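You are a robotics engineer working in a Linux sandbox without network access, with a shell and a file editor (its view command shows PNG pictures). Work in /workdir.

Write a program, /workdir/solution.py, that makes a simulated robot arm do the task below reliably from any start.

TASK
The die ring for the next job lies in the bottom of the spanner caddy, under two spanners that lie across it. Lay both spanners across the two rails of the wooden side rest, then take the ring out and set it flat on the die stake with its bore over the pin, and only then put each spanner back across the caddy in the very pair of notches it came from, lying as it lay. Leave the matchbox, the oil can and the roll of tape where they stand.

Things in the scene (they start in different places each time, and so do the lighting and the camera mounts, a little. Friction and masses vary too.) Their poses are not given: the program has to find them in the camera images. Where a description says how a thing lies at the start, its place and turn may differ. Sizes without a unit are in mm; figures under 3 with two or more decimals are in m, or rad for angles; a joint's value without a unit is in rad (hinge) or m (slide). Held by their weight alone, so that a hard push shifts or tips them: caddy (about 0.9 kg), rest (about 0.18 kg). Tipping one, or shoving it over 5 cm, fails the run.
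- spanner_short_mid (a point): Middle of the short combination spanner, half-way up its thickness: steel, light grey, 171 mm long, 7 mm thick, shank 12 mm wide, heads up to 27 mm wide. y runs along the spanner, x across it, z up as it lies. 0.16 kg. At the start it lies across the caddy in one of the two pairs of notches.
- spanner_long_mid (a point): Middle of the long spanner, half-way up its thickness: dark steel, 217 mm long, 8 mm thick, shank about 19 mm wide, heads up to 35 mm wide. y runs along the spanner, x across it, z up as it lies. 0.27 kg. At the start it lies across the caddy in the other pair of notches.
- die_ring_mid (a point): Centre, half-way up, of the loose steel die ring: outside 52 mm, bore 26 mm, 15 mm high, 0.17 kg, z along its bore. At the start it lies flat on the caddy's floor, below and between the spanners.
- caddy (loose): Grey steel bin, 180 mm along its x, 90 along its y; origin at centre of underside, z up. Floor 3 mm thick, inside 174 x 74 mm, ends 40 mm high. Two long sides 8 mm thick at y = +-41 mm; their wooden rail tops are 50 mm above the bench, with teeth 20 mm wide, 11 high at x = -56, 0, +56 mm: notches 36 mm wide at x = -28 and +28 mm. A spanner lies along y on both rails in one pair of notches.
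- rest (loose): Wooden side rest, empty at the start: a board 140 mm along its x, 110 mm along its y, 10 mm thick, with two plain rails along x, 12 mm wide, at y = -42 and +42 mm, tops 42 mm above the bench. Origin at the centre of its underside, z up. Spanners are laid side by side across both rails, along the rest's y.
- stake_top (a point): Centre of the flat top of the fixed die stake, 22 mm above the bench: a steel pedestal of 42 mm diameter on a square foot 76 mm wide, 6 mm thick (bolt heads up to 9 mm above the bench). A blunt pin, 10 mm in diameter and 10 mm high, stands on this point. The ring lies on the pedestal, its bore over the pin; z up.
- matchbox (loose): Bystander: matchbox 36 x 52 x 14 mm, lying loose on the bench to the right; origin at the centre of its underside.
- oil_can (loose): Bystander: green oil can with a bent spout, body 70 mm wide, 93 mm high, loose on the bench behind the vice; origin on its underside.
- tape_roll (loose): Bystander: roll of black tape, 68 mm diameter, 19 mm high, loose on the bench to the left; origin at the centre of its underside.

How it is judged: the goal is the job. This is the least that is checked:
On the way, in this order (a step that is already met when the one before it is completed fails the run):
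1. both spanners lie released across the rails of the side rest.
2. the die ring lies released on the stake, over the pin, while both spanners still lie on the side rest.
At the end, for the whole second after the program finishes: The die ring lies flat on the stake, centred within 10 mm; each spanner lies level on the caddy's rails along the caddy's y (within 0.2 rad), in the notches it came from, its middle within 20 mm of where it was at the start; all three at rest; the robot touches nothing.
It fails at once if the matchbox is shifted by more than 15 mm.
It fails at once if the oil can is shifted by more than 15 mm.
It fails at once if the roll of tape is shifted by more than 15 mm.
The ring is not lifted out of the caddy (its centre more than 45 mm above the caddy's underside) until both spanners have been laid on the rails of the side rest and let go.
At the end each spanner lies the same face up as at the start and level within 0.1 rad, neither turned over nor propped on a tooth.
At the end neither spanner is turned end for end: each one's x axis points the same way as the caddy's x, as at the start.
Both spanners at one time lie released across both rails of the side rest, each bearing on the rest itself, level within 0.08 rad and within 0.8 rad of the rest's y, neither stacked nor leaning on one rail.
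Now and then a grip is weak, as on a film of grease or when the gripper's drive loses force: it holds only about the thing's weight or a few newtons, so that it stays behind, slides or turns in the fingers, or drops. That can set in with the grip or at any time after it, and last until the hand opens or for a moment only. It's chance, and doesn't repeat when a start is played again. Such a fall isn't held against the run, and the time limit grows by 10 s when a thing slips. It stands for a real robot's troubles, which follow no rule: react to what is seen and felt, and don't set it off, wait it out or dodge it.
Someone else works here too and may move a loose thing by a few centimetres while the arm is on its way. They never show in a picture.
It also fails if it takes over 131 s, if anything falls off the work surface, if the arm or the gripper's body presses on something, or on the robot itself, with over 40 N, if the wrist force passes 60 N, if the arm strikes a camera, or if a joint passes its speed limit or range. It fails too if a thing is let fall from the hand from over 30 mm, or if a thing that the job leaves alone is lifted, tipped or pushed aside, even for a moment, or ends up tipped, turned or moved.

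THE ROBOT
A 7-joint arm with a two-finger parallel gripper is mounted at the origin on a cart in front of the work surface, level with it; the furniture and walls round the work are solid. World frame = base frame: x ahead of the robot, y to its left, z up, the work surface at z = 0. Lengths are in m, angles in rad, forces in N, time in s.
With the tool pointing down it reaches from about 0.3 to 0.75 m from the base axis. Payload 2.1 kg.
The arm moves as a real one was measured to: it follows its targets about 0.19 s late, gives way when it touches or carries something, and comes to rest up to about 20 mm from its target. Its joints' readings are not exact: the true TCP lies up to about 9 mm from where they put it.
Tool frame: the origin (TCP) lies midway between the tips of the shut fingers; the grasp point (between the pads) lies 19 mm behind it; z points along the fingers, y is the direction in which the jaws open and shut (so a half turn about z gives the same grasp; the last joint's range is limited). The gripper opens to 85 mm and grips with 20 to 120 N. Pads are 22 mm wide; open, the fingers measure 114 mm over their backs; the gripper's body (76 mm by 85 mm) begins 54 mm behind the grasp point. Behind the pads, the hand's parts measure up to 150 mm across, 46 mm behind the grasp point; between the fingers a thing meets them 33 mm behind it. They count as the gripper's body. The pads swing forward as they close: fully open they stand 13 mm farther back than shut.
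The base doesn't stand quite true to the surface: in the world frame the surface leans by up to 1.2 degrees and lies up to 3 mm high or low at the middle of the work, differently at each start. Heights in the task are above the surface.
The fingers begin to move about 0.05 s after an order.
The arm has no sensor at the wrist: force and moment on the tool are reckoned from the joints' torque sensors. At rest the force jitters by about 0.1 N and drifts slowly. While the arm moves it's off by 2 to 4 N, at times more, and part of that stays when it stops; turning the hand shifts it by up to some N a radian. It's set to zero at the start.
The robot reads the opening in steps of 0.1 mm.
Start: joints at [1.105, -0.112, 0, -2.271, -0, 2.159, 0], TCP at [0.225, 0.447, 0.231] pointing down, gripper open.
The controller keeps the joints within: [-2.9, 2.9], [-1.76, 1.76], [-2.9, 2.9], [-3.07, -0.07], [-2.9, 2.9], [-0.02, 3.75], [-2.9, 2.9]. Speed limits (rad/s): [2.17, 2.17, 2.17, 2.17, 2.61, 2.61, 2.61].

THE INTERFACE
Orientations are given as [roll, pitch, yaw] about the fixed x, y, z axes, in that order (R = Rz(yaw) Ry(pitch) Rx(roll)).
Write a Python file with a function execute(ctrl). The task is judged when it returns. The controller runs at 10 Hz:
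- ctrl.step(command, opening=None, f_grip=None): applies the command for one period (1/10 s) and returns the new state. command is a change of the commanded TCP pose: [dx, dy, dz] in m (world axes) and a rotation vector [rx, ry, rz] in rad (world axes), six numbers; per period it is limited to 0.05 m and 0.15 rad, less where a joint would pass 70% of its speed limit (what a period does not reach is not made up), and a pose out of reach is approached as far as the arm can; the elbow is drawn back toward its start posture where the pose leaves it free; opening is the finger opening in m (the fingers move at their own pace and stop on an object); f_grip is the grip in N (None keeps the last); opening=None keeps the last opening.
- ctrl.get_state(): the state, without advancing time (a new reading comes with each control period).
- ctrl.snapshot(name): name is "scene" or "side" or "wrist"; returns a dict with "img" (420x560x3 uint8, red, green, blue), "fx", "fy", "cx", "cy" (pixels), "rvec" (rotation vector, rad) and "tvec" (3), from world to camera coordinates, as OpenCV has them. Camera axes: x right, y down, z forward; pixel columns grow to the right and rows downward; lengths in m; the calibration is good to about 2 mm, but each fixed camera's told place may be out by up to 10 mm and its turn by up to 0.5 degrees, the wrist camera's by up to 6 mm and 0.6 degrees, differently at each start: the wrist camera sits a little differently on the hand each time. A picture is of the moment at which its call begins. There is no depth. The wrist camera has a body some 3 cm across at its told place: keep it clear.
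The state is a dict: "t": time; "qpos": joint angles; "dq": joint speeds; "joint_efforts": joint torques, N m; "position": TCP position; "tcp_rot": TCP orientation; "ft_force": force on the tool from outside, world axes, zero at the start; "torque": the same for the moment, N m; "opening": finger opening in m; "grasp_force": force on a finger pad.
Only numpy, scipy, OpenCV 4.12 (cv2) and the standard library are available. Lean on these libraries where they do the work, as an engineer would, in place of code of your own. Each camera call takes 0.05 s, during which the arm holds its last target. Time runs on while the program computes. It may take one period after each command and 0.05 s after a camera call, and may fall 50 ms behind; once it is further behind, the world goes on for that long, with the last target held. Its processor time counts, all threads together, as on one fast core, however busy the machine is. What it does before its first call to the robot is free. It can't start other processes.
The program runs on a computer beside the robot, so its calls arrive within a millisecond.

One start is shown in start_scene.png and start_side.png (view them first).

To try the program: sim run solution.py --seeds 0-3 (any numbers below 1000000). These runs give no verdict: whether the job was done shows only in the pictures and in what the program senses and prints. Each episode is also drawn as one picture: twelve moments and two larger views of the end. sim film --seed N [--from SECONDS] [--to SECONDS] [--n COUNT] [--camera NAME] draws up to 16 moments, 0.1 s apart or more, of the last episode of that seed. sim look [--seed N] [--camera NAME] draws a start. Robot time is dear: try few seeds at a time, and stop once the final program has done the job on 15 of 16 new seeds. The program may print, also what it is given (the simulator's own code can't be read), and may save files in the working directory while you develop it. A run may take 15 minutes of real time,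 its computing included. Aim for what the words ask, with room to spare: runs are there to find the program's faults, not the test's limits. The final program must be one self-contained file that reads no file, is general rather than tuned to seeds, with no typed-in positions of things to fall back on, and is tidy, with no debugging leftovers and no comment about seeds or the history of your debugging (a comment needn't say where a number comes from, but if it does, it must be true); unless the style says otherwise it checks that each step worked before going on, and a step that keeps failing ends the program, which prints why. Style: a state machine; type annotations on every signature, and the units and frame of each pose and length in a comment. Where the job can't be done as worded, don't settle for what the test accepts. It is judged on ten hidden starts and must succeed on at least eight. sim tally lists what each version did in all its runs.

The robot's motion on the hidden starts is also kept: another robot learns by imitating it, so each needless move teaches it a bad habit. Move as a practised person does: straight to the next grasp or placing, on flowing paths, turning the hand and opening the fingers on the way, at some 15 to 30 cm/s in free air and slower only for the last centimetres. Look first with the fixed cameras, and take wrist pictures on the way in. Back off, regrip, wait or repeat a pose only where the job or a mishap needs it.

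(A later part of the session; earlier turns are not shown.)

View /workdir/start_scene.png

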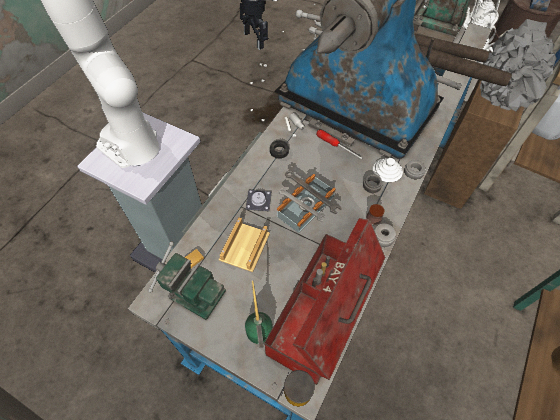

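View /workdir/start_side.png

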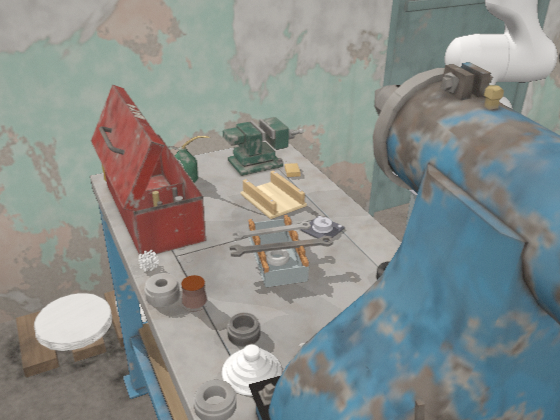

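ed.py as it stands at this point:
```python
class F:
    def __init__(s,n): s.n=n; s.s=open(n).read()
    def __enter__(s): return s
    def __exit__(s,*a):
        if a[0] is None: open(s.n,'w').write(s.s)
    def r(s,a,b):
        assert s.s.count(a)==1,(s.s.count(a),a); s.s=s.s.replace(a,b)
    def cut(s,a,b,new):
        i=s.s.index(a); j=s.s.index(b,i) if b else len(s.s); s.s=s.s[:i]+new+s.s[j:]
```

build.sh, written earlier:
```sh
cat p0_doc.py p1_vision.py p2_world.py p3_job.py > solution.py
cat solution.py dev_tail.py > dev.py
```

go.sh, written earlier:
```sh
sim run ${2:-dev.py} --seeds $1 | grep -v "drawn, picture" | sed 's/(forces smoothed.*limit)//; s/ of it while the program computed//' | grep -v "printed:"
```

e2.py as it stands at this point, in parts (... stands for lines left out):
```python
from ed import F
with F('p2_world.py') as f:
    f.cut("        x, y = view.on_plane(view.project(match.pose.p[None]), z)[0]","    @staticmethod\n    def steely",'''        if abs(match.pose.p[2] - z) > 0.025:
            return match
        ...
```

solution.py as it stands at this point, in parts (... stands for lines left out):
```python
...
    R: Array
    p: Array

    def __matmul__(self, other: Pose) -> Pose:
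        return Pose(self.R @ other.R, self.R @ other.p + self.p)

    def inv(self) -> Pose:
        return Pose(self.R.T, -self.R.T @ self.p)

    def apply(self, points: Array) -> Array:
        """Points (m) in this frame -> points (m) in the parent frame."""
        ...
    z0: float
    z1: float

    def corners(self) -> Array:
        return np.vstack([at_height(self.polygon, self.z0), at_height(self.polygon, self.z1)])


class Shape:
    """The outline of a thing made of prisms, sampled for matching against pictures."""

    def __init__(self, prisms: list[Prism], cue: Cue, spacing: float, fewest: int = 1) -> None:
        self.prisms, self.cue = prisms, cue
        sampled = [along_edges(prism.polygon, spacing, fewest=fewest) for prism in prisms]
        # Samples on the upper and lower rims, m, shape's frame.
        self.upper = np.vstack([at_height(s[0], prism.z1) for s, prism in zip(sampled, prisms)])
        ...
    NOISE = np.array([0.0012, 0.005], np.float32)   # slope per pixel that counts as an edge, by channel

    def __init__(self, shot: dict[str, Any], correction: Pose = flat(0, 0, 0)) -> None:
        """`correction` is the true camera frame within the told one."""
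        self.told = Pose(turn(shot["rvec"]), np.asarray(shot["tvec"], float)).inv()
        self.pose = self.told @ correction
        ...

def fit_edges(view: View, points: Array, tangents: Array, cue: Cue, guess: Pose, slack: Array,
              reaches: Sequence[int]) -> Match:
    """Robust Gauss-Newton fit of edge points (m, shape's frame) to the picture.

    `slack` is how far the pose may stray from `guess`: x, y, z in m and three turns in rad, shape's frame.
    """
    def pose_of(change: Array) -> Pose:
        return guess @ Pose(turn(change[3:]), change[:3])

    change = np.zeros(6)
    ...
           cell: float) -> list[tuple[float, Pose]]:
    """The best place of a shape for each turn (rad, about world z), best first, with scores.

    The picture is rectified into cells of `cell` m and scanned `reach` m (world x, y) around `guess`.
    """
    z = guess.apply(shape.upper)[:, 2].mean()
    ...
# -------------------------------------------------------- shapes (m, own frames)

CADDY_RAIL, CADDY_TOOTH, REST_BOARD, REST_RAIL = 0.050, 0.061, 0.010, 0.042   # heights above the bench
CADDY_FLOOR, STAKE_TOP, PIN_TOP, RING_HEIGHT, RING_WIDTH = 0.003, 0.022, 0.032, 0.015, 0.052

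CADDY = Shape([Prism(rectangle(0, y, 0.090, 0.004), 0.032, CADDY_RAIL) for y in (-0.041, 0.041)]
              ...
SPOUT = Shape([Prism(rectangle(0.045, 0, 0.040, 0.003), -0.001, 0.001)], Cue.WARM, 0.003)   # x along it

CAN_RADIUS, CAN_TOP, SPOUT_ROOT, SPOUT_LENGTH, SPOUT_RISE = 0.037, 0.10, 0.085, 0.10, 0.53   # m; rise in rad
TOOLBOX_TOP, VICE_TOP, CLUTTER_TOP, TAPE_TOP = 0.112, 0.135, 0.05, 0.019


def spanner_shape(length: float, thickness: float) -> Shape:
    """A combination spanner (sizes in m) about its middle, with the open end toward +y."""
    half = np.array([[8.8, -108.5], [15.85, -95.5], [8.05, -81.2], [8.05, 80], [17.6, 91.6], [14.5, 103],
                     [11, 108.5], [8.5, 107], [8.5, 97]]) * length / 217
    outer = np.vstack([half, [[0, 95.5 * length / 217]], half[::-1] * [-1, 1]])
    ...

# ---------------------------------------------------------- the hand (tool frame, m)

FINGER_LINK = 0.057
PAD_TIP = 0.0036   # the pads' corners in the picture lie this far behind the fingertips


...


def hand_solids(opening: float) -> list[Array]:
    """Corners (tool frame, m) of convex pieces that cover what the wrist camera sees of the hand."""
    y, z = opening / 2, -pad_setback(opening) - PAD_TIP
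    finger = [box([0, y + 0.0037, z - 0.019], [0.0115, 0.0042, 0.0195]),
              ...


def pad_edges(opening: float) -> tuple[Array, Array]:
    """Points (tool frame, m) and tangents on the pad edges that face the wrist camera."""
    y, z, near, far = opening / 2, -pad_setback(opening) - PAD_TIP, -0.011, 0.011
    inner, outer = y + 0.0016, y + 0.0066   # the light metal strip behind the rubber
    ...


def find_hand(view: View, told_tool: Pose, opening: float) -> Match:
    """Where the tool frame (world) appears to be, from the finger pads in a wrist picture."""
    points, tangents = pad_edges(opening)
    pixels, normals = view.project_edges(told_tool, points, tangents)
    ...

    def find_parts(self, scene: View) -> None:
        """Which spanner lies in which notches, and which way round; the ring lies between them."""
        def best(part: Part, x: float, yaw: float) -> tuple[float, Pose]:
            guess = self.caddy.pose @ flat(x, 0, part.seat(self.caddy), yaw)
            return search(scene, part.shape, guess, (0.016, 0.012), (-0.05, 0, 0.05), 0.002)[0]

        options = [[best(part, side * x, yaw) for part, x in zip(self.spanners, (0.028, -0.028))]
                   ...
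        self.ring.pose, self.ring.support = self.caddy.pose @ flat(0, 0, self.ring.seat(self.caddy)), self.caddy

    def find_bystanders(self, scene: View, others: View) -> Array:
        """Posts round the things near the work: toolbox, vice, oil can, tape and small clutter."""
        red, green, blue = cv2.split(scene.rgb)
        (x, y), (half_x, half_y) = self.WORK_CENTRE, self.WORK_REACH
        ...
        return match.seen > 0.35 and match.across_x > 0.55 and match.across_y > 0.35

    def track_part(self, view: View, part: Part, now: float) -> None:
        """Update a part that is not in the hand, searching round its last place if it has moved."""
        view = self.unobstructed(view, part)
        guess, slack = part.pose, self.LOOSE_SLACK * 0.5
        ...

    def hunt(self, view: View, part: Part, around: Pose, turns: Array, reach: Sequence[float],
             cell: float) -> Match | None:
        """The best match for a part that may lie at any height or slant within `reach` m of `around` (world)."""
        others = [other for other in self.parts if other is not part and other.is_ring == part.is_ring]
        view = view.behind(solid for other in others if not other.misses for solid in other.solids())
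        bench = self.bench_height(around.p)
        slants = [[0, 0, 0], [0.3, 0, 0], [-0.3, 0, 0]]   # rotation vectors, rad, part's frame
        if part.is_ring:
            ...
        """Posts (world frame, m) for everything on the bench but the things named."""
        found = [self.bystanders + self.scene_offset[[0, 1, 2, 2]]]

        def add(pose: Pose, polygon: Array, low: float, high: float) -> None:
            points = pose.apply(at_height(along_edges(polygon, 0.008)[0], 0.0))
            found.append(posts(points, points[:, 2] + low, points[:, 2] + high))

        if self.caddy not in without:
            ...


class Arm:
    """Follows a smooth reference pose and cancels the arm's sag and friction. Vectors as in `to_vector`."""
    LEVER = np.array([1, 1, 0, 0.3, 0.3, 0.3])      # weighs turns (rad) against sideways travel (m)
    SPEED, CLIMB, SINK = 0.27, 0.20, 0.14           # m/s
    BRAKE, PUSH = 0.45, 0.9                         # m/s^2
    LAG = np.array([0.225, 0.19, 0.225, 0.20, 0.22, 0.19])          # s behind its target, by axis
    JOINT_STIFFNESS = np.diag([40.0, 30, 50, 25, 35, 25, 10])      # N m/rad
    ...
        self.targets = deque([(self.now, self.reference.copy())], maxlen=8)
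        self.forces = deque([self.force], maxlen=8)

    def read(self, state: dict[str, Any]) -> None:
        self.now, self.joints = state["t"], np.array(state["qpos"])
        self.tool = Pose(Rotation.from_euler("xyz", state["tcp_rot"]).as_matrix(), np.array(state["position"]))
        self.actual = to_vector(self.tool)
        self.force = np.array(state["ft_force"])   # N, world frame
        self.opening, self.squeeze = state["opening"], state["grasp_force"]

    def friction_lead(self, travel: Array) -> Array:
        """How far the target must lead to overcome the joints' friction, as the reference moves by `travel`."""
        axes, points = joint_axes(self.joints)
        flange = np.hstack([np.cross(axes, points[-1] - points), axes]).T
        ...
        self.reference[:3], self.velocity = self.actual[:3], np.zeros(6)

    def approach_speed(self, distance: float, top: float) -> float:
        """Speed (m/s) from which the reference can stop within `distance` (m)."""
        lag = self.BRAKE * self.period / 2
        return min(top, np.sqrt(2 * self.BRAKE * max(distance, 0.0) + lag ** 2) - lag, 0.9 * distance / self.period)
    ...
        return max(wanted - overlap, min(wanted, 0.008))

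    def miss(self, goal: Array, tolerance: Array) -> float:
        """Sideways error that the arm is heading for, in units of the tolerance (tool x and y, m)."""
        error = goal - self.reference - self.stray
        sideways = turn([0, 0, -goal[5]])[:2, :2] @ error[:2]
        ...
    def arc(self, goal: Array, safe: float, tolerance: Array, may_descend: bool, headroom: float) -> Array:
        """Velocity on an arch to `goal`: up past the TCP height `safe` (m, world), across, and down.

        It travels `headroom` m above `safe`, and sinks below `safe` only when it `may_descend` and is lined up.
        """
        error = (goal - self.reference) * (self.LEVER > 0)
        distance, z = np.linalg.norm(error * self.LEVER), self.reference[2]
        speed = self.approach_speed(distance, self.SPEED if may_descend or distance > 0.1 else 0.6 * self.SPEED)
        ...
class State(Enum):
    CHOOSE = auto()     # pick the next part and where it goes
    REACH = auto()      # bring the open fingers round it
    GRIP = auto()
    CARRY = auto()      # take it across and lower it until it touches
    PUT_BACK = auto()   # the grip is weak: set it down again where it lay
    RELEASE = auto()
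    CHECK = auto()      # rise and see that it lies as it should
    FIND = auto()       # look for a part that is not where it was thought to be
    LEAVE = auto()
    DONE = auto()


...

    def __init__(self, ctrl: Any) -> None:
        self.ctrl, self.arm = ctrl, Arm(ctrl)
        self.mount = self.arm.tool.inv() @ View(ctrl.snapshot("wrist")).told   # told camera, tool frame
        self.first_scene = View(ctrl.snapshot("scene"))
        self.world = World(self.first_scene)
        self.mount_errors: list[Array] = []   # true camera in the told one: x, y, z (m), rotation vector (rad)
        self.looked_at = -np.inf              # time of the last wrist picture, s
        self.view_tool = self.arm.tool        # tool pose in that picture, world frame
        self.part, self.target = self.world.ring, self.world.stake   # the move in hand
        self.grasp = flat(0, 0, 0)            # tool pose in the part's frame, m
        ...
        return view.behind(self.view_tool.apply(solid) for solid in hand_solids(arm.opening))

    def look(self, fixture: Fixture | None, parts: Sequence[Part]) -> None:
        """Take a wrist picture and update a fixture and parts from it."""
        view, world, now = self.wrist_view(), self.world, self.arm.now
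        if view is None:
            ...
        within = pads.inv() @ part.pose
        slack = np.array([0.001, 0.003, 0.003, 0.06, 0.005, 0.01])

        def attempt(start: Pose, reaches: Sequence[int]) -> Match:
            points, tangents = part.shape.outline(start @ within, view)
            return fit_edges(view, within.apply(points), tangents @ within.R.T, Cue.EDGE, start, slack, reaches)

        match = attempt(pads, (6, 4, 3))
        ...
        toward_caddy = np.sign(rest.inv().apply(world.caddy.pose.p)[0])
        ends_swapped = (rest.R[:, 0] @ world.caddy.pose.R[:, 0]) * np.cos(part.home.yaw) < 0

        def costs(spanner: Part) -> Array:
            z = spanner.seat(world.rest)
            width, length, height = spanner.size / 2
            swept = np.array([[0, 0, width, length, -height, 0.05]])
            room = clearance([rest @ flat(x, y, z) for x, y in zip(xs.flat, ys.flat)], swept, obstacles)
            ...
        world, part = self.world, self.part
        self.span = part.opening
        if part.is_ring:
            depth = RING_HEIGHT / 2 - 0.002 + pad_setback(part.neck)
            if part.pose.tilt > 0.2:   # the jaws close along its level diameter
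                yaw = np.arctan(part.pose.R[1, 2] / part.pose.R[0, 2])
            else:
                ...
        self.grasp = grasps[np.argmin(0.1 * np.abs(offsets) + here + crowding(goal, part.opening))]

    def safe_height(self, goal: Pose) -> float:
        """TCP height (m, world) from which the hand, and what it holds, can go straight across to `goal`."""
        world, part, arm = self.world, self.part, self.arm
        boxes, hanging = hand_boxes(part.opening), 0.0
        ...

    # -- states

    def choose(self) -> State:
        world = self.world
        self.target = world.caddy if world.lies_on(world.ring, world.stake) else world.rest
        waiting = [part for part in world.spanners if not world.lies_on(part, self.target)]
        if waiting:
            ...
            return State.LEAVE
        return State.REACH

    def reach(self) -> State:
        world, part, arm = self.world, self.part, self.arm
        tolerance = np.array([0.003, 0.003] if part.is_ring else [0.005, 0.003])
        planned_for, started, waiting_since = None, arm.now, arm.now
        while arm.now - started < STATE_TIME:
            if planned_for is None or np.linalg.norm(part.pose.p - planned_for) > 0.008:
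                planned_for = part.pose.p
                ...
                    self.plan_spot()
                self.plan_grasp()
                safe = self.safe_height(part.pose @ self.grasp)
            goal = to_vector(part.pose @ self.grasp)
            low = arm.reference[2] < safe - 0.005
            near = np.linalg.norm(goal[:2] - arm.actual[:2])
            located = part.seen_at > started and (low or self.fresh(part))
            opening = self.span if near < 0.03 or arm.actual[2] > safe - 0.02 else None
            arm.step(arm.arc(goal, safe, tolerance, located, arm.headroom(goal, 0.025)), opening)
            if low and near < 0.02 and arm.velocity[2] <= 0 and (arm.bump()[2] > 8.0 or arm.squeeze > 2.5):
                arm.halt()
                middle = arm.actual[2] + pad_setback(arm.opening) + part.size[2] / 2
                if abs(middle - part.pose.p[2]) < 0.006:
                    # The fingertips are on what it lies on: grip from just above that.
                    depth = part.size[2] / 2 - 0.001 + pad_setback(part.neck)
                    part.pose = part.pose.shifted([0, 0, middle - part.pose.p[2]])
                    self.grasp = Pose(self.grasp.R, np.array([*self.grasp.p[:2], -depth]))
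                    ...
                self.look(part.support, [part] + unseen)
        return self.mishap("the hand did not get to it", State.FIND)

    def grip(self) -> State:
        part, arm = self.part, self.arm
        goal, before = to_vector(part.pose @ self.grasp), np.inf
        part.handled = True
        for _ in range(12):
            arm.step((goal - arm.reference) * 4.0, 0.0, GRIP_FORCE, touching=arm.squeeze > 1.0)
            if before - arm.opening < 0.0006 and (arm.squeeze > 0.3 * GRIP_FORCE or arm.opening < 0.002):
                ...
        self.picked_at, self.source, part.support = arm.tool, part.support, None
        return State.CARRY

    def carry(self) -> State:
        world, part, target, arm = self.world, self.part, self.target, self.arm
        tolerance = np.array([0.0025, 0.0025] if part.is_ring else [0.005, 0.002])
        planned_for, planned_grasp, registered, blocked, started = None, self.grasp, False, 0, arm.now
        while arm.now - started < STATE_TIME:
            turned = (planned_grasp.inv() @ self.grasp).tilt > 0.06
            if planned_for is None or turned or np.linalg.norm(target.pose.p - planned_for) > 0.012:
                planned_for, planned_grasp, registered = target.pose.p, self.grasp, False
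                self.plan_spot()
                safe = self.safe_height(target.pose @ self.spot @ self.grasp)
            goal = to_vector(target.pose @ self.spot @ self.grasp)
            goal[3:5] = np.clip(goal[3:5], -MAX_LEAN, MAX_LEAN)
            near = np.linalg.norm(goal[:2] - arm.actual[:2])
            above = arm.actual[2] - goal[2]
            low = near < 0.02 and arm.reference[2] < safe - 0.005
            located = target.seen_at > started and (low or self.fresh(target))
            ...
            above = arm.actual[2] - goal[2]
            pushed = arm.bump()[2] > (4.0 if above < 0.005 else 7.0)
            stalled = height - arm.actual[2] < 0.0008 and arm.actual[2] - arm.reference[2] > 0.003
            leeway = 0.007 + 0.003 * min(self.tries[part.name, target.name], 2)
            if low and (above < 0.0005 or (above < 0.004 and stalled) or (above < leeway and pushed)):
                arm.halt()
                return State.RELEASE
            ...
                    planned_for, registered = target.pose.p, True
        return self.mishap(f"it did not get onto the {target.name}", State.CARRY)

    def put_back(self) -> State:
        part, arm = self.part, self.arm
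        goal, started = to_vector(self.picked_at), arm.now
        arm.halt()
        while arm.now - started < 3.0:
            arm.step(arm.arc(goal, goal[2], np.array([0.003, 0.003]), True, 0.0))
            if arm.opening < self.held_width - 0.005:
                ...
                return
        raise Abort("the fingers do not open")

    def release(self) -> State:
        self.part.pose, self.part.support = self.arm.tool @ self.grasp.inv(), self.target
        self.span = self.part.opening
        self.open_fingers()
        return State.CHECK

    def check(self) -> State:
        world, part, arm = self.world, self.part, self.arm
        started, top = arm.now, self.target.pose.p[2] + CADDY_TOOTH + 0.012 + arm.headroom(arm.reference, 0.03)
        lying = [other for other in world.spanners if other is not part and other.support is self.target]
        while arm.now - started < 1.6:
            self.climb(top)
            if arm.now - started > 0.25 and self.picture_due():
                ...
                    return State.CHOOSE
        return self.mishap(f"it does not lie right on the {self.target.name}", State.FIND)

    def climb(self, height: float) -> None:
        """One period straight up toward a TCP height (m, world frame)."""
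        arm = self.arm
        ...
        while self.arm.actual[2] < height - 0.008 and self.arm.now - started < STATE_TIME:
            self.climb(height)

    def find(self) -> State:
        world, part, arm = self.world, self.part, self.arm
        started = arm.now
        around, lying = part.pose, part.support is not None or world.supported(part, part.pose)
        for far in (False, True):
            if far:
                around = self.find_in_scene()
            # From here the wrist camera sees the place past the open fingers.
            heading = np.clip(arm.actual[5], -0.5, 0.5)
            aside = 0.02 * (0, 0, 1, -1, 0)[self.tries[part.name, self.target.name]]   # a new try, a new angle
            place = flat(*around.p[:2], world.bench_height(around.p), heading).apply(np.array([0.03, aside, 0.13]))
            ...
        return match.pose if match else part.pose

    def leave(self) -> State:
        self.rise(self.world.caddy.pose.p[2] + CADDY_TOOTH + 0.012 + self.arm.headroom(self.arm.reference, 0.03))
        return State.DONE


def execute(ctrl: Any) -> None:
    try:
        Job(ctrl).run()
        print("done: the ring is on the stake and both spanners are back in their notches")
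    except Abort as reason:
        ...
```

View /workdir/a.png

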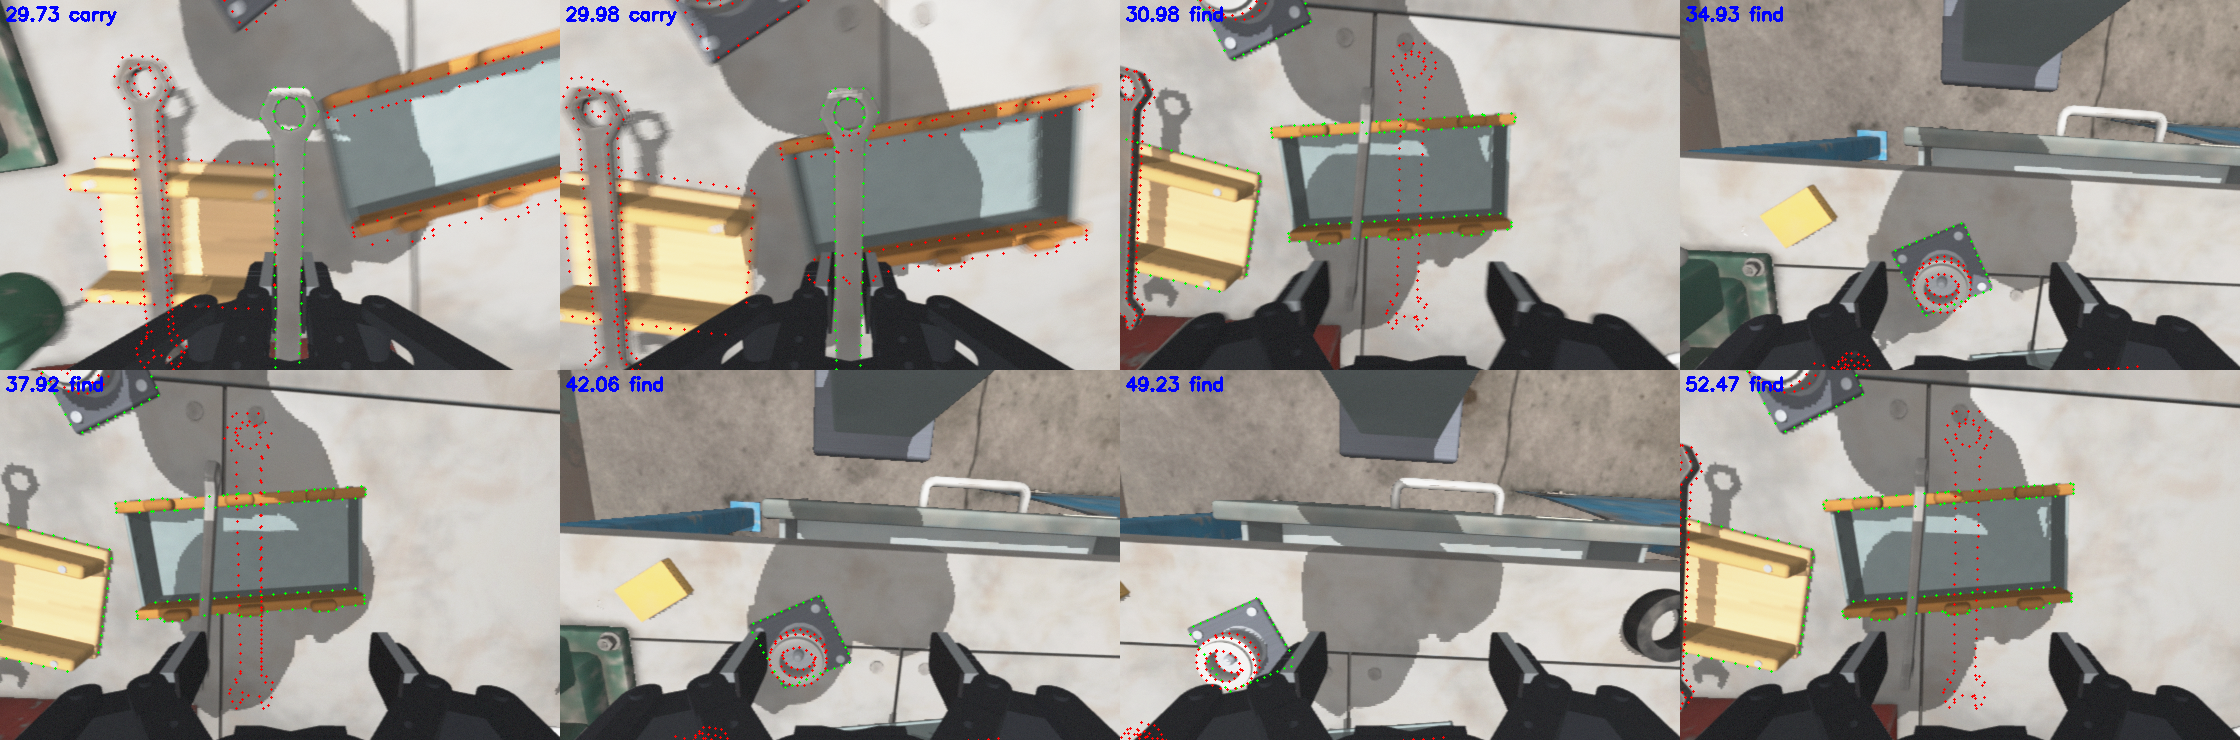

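```bash
cd /workdir && cat > p0_doc.py <<'E'
"""Clear two spanners off their caddy, set the die ring on its stake, and put the spanners back.

The scene camera gives a first place for everything on the bench. On the way to each grasp and placing the
wrist camera refines it, by fitting the outlines of the known shapes to edges in the picture. `Job` is the
state machine: it checks each grip by the fingers' opening and force, each placing by touch and by sight,
and goes after a part again if it has slipped.

Lengths are in m, angles in rad, forces in N and times in s. The world frame is the robot's base frame (x ahead,
y left, z up). The tool frame has its origin at the TCP, z along the fingers and y along the jaws' travel.
"""
E
cat > e4.py <<'E'
from ed import F
with F('p1_vision.py') as f:
    f.r('''    def __matmul__(self, other: Pose) -> Pose:
''','''    def __matmul__(self, other: Pose) -> Pose:
        """A pose given in this frame -> the same pose in the parent frame."""
''')
    f.r('''    def inv(self) -> Pose:
''','''    def inv(self) -> Pose:
        """The parent frame given in this one."""
''')
    f.r('''    def corners(self) -> Array:
''','''    def corners(self) -> Array:
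        """Its corners, m, shape's frame."""
''')
    f.r('''fewest: int = 1) -> None:
        self.prisms''','''fewest: int = 1) -> None:
        """Samples lie about `spacing` m apart, with at least `fewest` on each side of a polygon."""
        self.prisms''')
    f.r('"""`correction` is the true camera frame within the told one."""','"""`correction` is the true camera frame within the told one, m."""')
    f.r('''"""Robust Gauss-Newton fit of edge points (m, shape's frame) to the picture.

    `slack` is how far the pose may stray from `guess`: x, y, z in m and three turns in rad, shape's frame.
    """
    def pose_of(change: Array) -> Pose:
''','''"""Robust Gauss-Newton fit of edge points (m, shape's frame) to the picture, from `guess` (world frame).

    `slack` is how far the pose may stray from `guess`: x, y, z in m and three turns in rad, shape's frame.
    Each round looks for edges within one of `reaches`, in pixels.
    """
    def pose_of(change: Array) -> Pose:
        """The guess moved by x, y, z (m) and a rotation vector (rad) in its own frame."""
''')
    f.r("scanned `reach` m (world x, y) around `guess`.","scanned `reach` m (world x, y) around `guess` (world).")
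    f.r("FINGER_LINK = 0.057\nPAD_TIP = 0.0036   # the pads' corners in the picture lie this far behind the fingertips",
        "FINGER_LINK = 0.057   # m, the link on which a pad swings\nPAD_TIP = 0.0036      # m by which the pads' corners in the picture lie behind the fingertips")
    f.r("CADDY_FLOOR, STAKE_TOP, PIN_TOP, RING_HEIGHT, RING_WIDTH = 0.003, 0.022, 0.032, 0.015, 0.052",
        "CADDY_FLOOR, STAKE_TOP, PIN_TOP = 0.003, 0.022, 0.032                         # heights above the bench\nRING_HEIGHT, RING_WIDTH = 0.015, 0.052")
    f.r("TOOLBOX_TOP, VICE_TOP, CLUTTER_TOP, TAPE_TOP = 0.112, 0.135, 0.05, 0.019","TOOLBOX_TOP, VICE_TOP, CLUTTER_TOP, TAPE_TOP = 0.112, 0.135, 0.05, 0.019   # heights above the bench")
    f.r("    half = np.array([[8.8,","    # One side of the outline, in mm for a spanner 217 mm long.\n    half = np.array([[8.8,")
    f.r("that cover what the wrist camera sees of the hand.","that cover the hand in a wrist picture, at an opening (m).")
    f.r("on the pad edges that face the wrist camera.","on the pad edges that face the wrist camera, at an opening (m).")
    f.r('"""Where the tool frame (world) appears to be, from the finger pads in a wrist picture."""','"""Where the tool (world frame) appears to be, from the pads at an opening (m); `told_tool` is the guess."""')
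with F('p2_world.py') as f:
    f.r('''        def best(part: Part, x: float, yaw: float) -> tuple[float, Pose]:
''','''        def best(part: Part, x: float, yaw: float) -> tuple[float, Pose]:
            """Score and pose (world frame) of a spanner near x (m) and yaw (rad) in the caddy's frame."""
''')
    f.r('"""Posts round the things near the work:','"""Posts (world frame, m) round the things near the work:')
    f.r('''"""Update a part that is not in the hand, searching round its last place if it has moved."""''','''"""Update a part that is not in the hand from a picture taken at `now` (s), searching if it has moved."""''')
    f.r('''        """The best match for a part that may lie at any height or slant within `reach` m of `around` (world)."""''',
'''        """The best match for a part that may lie at any height or slant within `reach` m of `around` (world).

        `turns` (rad) and `cell` (m) are as for `search`.
        """''')
    f.r('''        def add(pose: Pose, polygon: Array, low: float, high: float) -> None:
''','''        def add(pose: Pose, polygon: Array, low: float, high: float) -> None:
            """Fence a polygon from `low` to `high`; m, in the frame `pose` (world)."""
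''')
    f.r('''    def read(self, state: dict[str, Any]) -> None:
''','''    def read(self, state: dict[str, Any]) -> None:
        """Take over a state: time (s), joints (rad), tool pose (world frame, m), opening (m), pad force (N)."""
''')
    f.r('"""How far the target must lead to overcome the joints\' friction, as the reference moves by `travel`."""','"""How far the target must lead to beat the joints\' friction over a `travel`; m and rad, world frame."""')
    f.r('"""Speed (m/s) from which the reference can stop within `distance` (m)."""','"""Speed (m/s, at most `top`) from which the reference can stop within `distance` (m)."""')
    f.r('"""Sideways error that the arm is heading for, in units of the tolerance (tool x and y, m)."""','"""Error from `goal` (world) that the arm is heading for, in units of the tolerance (tool x and y, m)."""')
    f.r('''        It travels `headroom` m above `safe`, and sinks below `safe` only when it `may_descend` and is lined up.
''','''        It travels `headroom` m above `safe`, and sinks below `safe` only when it `may_descend` and is lined up
        within `tolerance` (tool x and y, m).
''')
    f.r('"""Follows a smooth reference pose and cancels the arm\'s sag and friction. Vectors as in `to_vector`."""','''"""Follows a smooth reference pose and cancels the arm's sag and friction.

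    Poses, goals and velocities are vectors as in `to_vector`: m and rad (per s), world frame.
    """''')
with F('p3_job.py') as f:
    f.r("    CARRY = auto()      # take it across and lower it until it touches","    CARRY = auto()      # take it across and lower it onto its place")
    f.r("    GRIP = auto()\n","    GRIP = auto()       # close on it and check its width\n")
    f.r("    RELEASE = auto()\n","    RELEASE = auto()    # let go\n")
    f.r("    LEAVE = auto()\n","    LEAVE = auto()      # rise clear of the work\n")
    f.r("# tool pose in that picture, world frame","# tool pose in that picture, world frame, m")
    f.r("# told camera, tool frame","# told camera, tool frame, m")
    f.r('''        def costs(spanner: Part) -> Array:
''','''        def costs(spanner: Part) -> Array:
            """How cramped or awkward each place on the grid is for a spanner, m^2."""
''')
    f.r('''        """Take a wrist picture and update a fixture and parts from it."""''','''        """Take a wrist picture and update a fixture, the given parts and the part in the hand from it."""''')
    f.r('''        def attempt(start: Pose, reaches: Sequence[int]) -> Match:
''','''        def attempt(start: Pose, reaches: Sequence[int]) -> Match:
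            """Fit the part with the pads' frame starting at `start` (world frame, m)."""
''')
    f.r("pad_setback(part.neck)\n            if part.pose.tilt","pad_setback(part.neck)   # m from the TCP up to its middle\n            if part.pose.tilt")
    f.r('''"""TCP height (m, world) from which the hand, and what it holds, can go straight across to `goal`."""''','''"""TCP height (m) from which the hand, and what it holds, can go straight across to `goal`; world frame."""''')
    f.r('''    def choose(self) -> State:
''','''    def choose(self) -> State:
        """Spanners go to the rest until the ring lies on the stake, then home; a dropped or near one first."""
''')
    f.r('''    def reach(self) -> State:
        world, part, arm = self.world, self.part, self.arm
        tolerance = np.array([0.003, 0.003] if part.is_ring else [0.005, 0.003])
''','''    def reach(self) -> State:
        """Arch over to the part, looking on the way, and sink round it once it has been seen from close by."""
        world, part, arm = self.world, self.part, self.arm
        tolerance = np.array([0.003, 0.003] if part.is_ring else [0.005, 0.003])   # tool x and y, m
''')
    f.r('''            goal = to_vector(part.pose @ self.grasp)
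            low = arm.reference[2] < safe - 0.005
            near = np.linalg.norm(goal[:2] - arm.actual[:2])
''','''            goal = to_vector(part.pose @ self.grasp)           # world frame, m and rad
            low = arm.reference[2] < safe - 0.005
            near = np.linalg.norm(goal[:2] - arm.actual[:2])   # m still to go across
''')
    f.r("middle = arm.actual[2] + pad_setback(arm.opening) + part.size[2] / 2\n","middle = arm.actual[2] + pad_setback(arm.opening) + part.size[2] / 2   # world z, m\n")
    f.r('''    def grip(self) -> State:
        part, arm = self.part, self.arm
        goal, before = to_vector(part.pose @ self.grasp), np.inf
''','''    def grip(self) -> State:
        """Close the fingers; the part is in them if they stop at its width."""
        part, arm = self.part, self.arm
        goal, before = to_vector(part.pose @ self.grasp), np.inf   # tool, world frame; last opening, m
''')
    f.r('''    def carry(self) -> State:
        world, part, target, arm = self.world, self.part, self.target, self.arm
        tolerance = np.array([0.0025, 0.0025] if part.is_ring else [0.005, 0.002])
''','''    def carry(self) -> State:
        """Arch over to the target, watching it and the grip, and lower the part until it is seated."""
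        world, part, target, arm = self.world, self.part, self.target, self.arm
        tolerance = np.array([0.0025, 0.0025] if part.is_ring else [0.005, 0.002])   # tool x and y, m
''')
    f.r('''            goal = to_vector(target.pose @ self.spot @ self.grasp)
''','''            goal = to_vector(target.pose @ self.spot @ self.grasp)   # world frame, m and rad
''')
    f.r('''            near = np.linalg.norm(goal[:2] - arm.actual[:2])
            above = arm.actual[2] - goal[2]
''','''            near = np.linalg.norm(goal[:2] - arm.actual[:2])         # m still to go across
            above = arm.actual[2] - goal[2]                          # m still to go down
''')
    f.r("min(self.tries[part.name, target.name], 2)\n","min(self.tries[part.name, target.name], 2)   # m it may be seated early\n")
    f.r('''    def put_back(self) -> State:
        part, arm = self.part, self.arm
        goal, started = to_vector(self.picked_at), arm.now
''','''    def put_back(self) -> State:
        """Lower the part to where it was picked up and let go; grip again if it got there in the fingers."""
        part, arm = self.part, self.arm
        goal, started = to_vector(self.picked_at), arm.now   # tool, world frame, m and rad; s
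''')
    f.r('''    def release(self) -> State:
''','''    def release(self) -> State:
        """Open the fingers and note where the part should now lie."""
''')
    f.r('''    def check(self) -> State:
        world, part, arm = self.world, self.part, self.arm
        started, top = arm.now, self.target.pose.p[2] + CADDY_TOOTH + 0.012 + arm.headroom(arm.reference, 0.03)
''','''    def check(self) -> State:
        """Look at the part while rising off it."""
        world, part, arm = self.world, self.part, self.arm
        started, top = arm.now, self.clear_height()
''')
    f.r('''    def climb(self, height''','''    def clear_height(self) -> float:
        """TCP height (m, world frame) at which the hand is well clear of the target."""
        return self.target.pose.p[2] + CADDY_TOOTH + 0.012 + self.arm.headroom(self.arm.reference, 0.03)

    def climb(self, height''')
    f.r('''        self.rise(self.world.caddy.pose.p[2] + CADDY_TOOTH + 0.012 + self.arm.headroom(self.arm.reference, 0.03))
''','''        """Finish with the hand clear of everything."""
        self.rise(self.clear_height())
''')
    f.r('''    def find(self) -> State:
''','''    def find(self) -> State:
        """Search with the wrist camera round the part's last place, then where the scene camera suggests."""
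''')
    f.r("            # From here the wrist camera sees the place past the open fingers.\n","            # From this TCP position (world frame, m) the wrist camera sees the place past the open fingers.\n")
    f.r('''def execute(ctrl: Any) -> None:
''','''def execute(ctrl: Any) -> None:
    """Do the job, or print why it had to stop."""
''')
E
python3 e4.py && sh build.sh && cat > lint.py <<'E'
import ast,re
s=open('solution.py').read(); t=ast.parse(s)
for i,l in enumerate(s.split('\n'),1):
    if len(l)>120: print('long',i,len(l),l[:60])
for n in ast.walk(t):
    if isinstance(n,ast.FunctionDef):
        if n.returns is None or any(a.annotation is None and a.arg!='self' for a in n.args.args): print('ann',n.name)
        if not ast.get_docstring(n): print('nodoc',n.name,end='; ')
        st={x.id for x in ast.walk(n) if isinstance(x,ast.Name) and isinstance(x.ctx,ast.Store)}|{a.arg for a in n.args.args}; ld={x.id for x in ast.walk(n) if isinstance(x,ast.Name) and isinstance(x.ctx,ast.Load)}
        if st-ld-{'_'}: print('unused',n.name,st-ld)
for w in set(re.findall(r'[A-Za-z_]\w+',' '.join([n.name for n in ast.walk(t) if isinstance(n,(ast.FunctionDef,ast.ClassDef,ast.alias))]+[x.id for x in ast.walk(t) if isinstance(x,ast.Name) and x.id.isupper()]+[x.attr for x in ast.walk(t) if isinstance(x,ast.Attribute) and isinstance(x.ctx,ast.Store)]))):
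    if len(re.findall(r'\b'+w+r'\b',s))<2: print('once',w)
E
python3 lint.py; wc -l solution.py
```

```bash
cd /workdir && sh go.sh 24,15,9,13,22,28 | cut -c1-330
```

```text
nodoc score; nodoc total; nodoc is_ring; nodoc __init__; unused convincing {'self'}
nodoc __init__; nodoc __init__; nodoc run; nodoc picture_due; once execute
once annotations
1536 solution.py
```

```text
seed 24: ran (30.51 s, 0.21 s)
  peaks : {'wrist_N': 10.58, 'joint_speed': 0.41}; upsets: ['rest was moved 35 mm at 2.5 s']
    DONE
    7s l g(0 -14 0.00) d(0.6 -1.0 1.4) spot(-36 18) | 12s s g(-1 -13 0.00) d(0.9 1.6 0.7) spot(52 12) | 18s r g(-3 -6 0.00) d(0.5 0.7 1.9) spot(0 0) | 23s s g(-0 -13 0.00) d(-1.0 -1.9 -0.9) spot(30 -3) | 28s l g(2 -15 0.00) d(-0.9 -2.7 -0.5) spot(-28 1)
    end [-1.2 -0.6  1.1  0.1  1.5  1. ] mount [-3.6  3.2  3.5] maxcpu 0.10
    045199 caddy [ 0.54 -0.07] rest [0.67 0.11]
seed 15: ran (32.99 s, 0.19 s)
  peaks : {'wrist_N': 9.22, 'joint_speed': 0.43}
    DONE
    7s l g(1 -15 0.00) d(-0.3 -0.1 1.1) spot(52 0) | 13s s g(-4 -13 0.00) d(1.7 0.3 2.4) spot(-4 12) | 20s r g(-5 -6 0.00) d(1.3 -0.0 -0.2) spot(0 0) | 25s s g(-2 -13 0.00) d(-2.1 0.4 0.4) spot(27 -4) | 31s l g(-2 -14 0.00) d(1.3 -3.1 -0.8) spot(-29 1)
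    end [-0.3 -2.9 -0.2  0.8  2.5  2.9] mount [-0.1  4.1 -3.2] maxcpu 0.13
    151468 caddy [ 0.57 -0.14] rest [0.68 0.12]
seed 9: ran (29.07 s, 0.23 s)
  peaks : {'wrist_N': 9.37, 'joint_speed': 0.41}; upsets: ['rest was moved 22 mm at 3.2 s']
    DONE
    6s s g(0 -14 0.00) d(1.4 1.3 1.8) spot(44 18) | 11s l g(1 -14 0.00) d(0.4 0.1 1.0) spot(-12 0) | 17s r g(-1 -8 0.00) d(0.6 1.6 2.6) spot(0 0) | 22s s g(2 -13 0.00) d(-1.4 -4.6 0.5) spot(-29 2) | 27s l g(-2 -14 0.00) d(-1.5 -1.7 -0.7) spot(27 -5)
    end [-0.7  0.7 -2.4 -2.7 -0.3  3.4] mount [ 0.8 -3.5 -0.4] maxcpu 0.14
    132966 caddy [ 0.58 -0.06] rest [0.67 0.1 ]
seed 13: ran (30.15 s, 0.2 s)
  peaks : {'wrist_N': 8.75, 'joint_speed': 0.35}; upsets: ['rest was moved 32 mm at 2.1 s']
    DONE
    7s s g(3 -14 0.00) d(0.1 0.5 1.2) spot(-4 18) | 13s l g(0 -14 0.00) d(3.1 0.7 1.5) spot(52 18) | 18s r g(-3 -6 0.00) d(0.2 1.0 -1.1) spot(0 0) | 23s s g(3 -15 0.00) d(-4.3 -1.4 -1.3) spot(-29 0) | 28s l g(2 -14 0.00) d(-3.1 -2.4 -1.0) spot(26 1)
    end [-2.3 -1.3 -3.8 -0.8 -0.   2.1] mount [ 1.  -4.1 -1.5] maxcpu 0.14
    036553 caddy [ 0.58 -0.06] rest [0.65 0.15]
seed 22: ran (32.24 s, 0.19 s)
  peaks : {'wrist_N': 9.98, 'joint_speed': 0.39}
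    DONE
    7s s g(-4 -14 0.00) d(-0.6 2.8 1.3) spot(-4 -18) | 13s l g(-2 -14 0.00) d(1.5 2.1 0.4) spot(52 0) | 19s r g(-1 -5 0.00) d(0.5 1.7 -0.7) spot(0 0) | 24s l g(-1 -14 0.00) d(-0.9 0.0 -0.5) spot(29 4) | 30s s g(-1 -15 0.00) d(0.2 -0.7 -2.1) spot(-26 1)
    end [ 0.1 -0.8  1.1 -0.5  0.3  2.6] mount [ 2.9 -1.9  2.5] maxcpu 0.14
    178306 caddy [ 0.56 -0.12] rest [0.53 0.2 ]
seed 28: ran (31.42 s, 0.23 s)
  peaks : {'wrist_N': 9.1, 'joint_speed': 0.51}
    DONE
    8s l g(2 -15 0.00) d(-0.1 -0.8 0.8) spot(-44 0) | 13s s g(-3 -13 0.00) d(-0.5 -1.1 1.1) spot(12 0) | 19s r g(-3 -5 0.00) d(0.6 2.6 3.1) spot(0 0) | 24s l g(-1 -13 0.00) d(0.6 -1.3 0.2) spot(-30 -3) | 29s s g(-1 -13 0.00) d(1.3 -1.5 0.2) spot(26 -1)
    end [-0.4 -0.2  1.   0.4  0.6  4.2] mount [-1.6  1.4  2.9] maxcpu 0.15
    179539 caddy [0.68 0.09] rest [ 0.58 -0.14]
6 run
```

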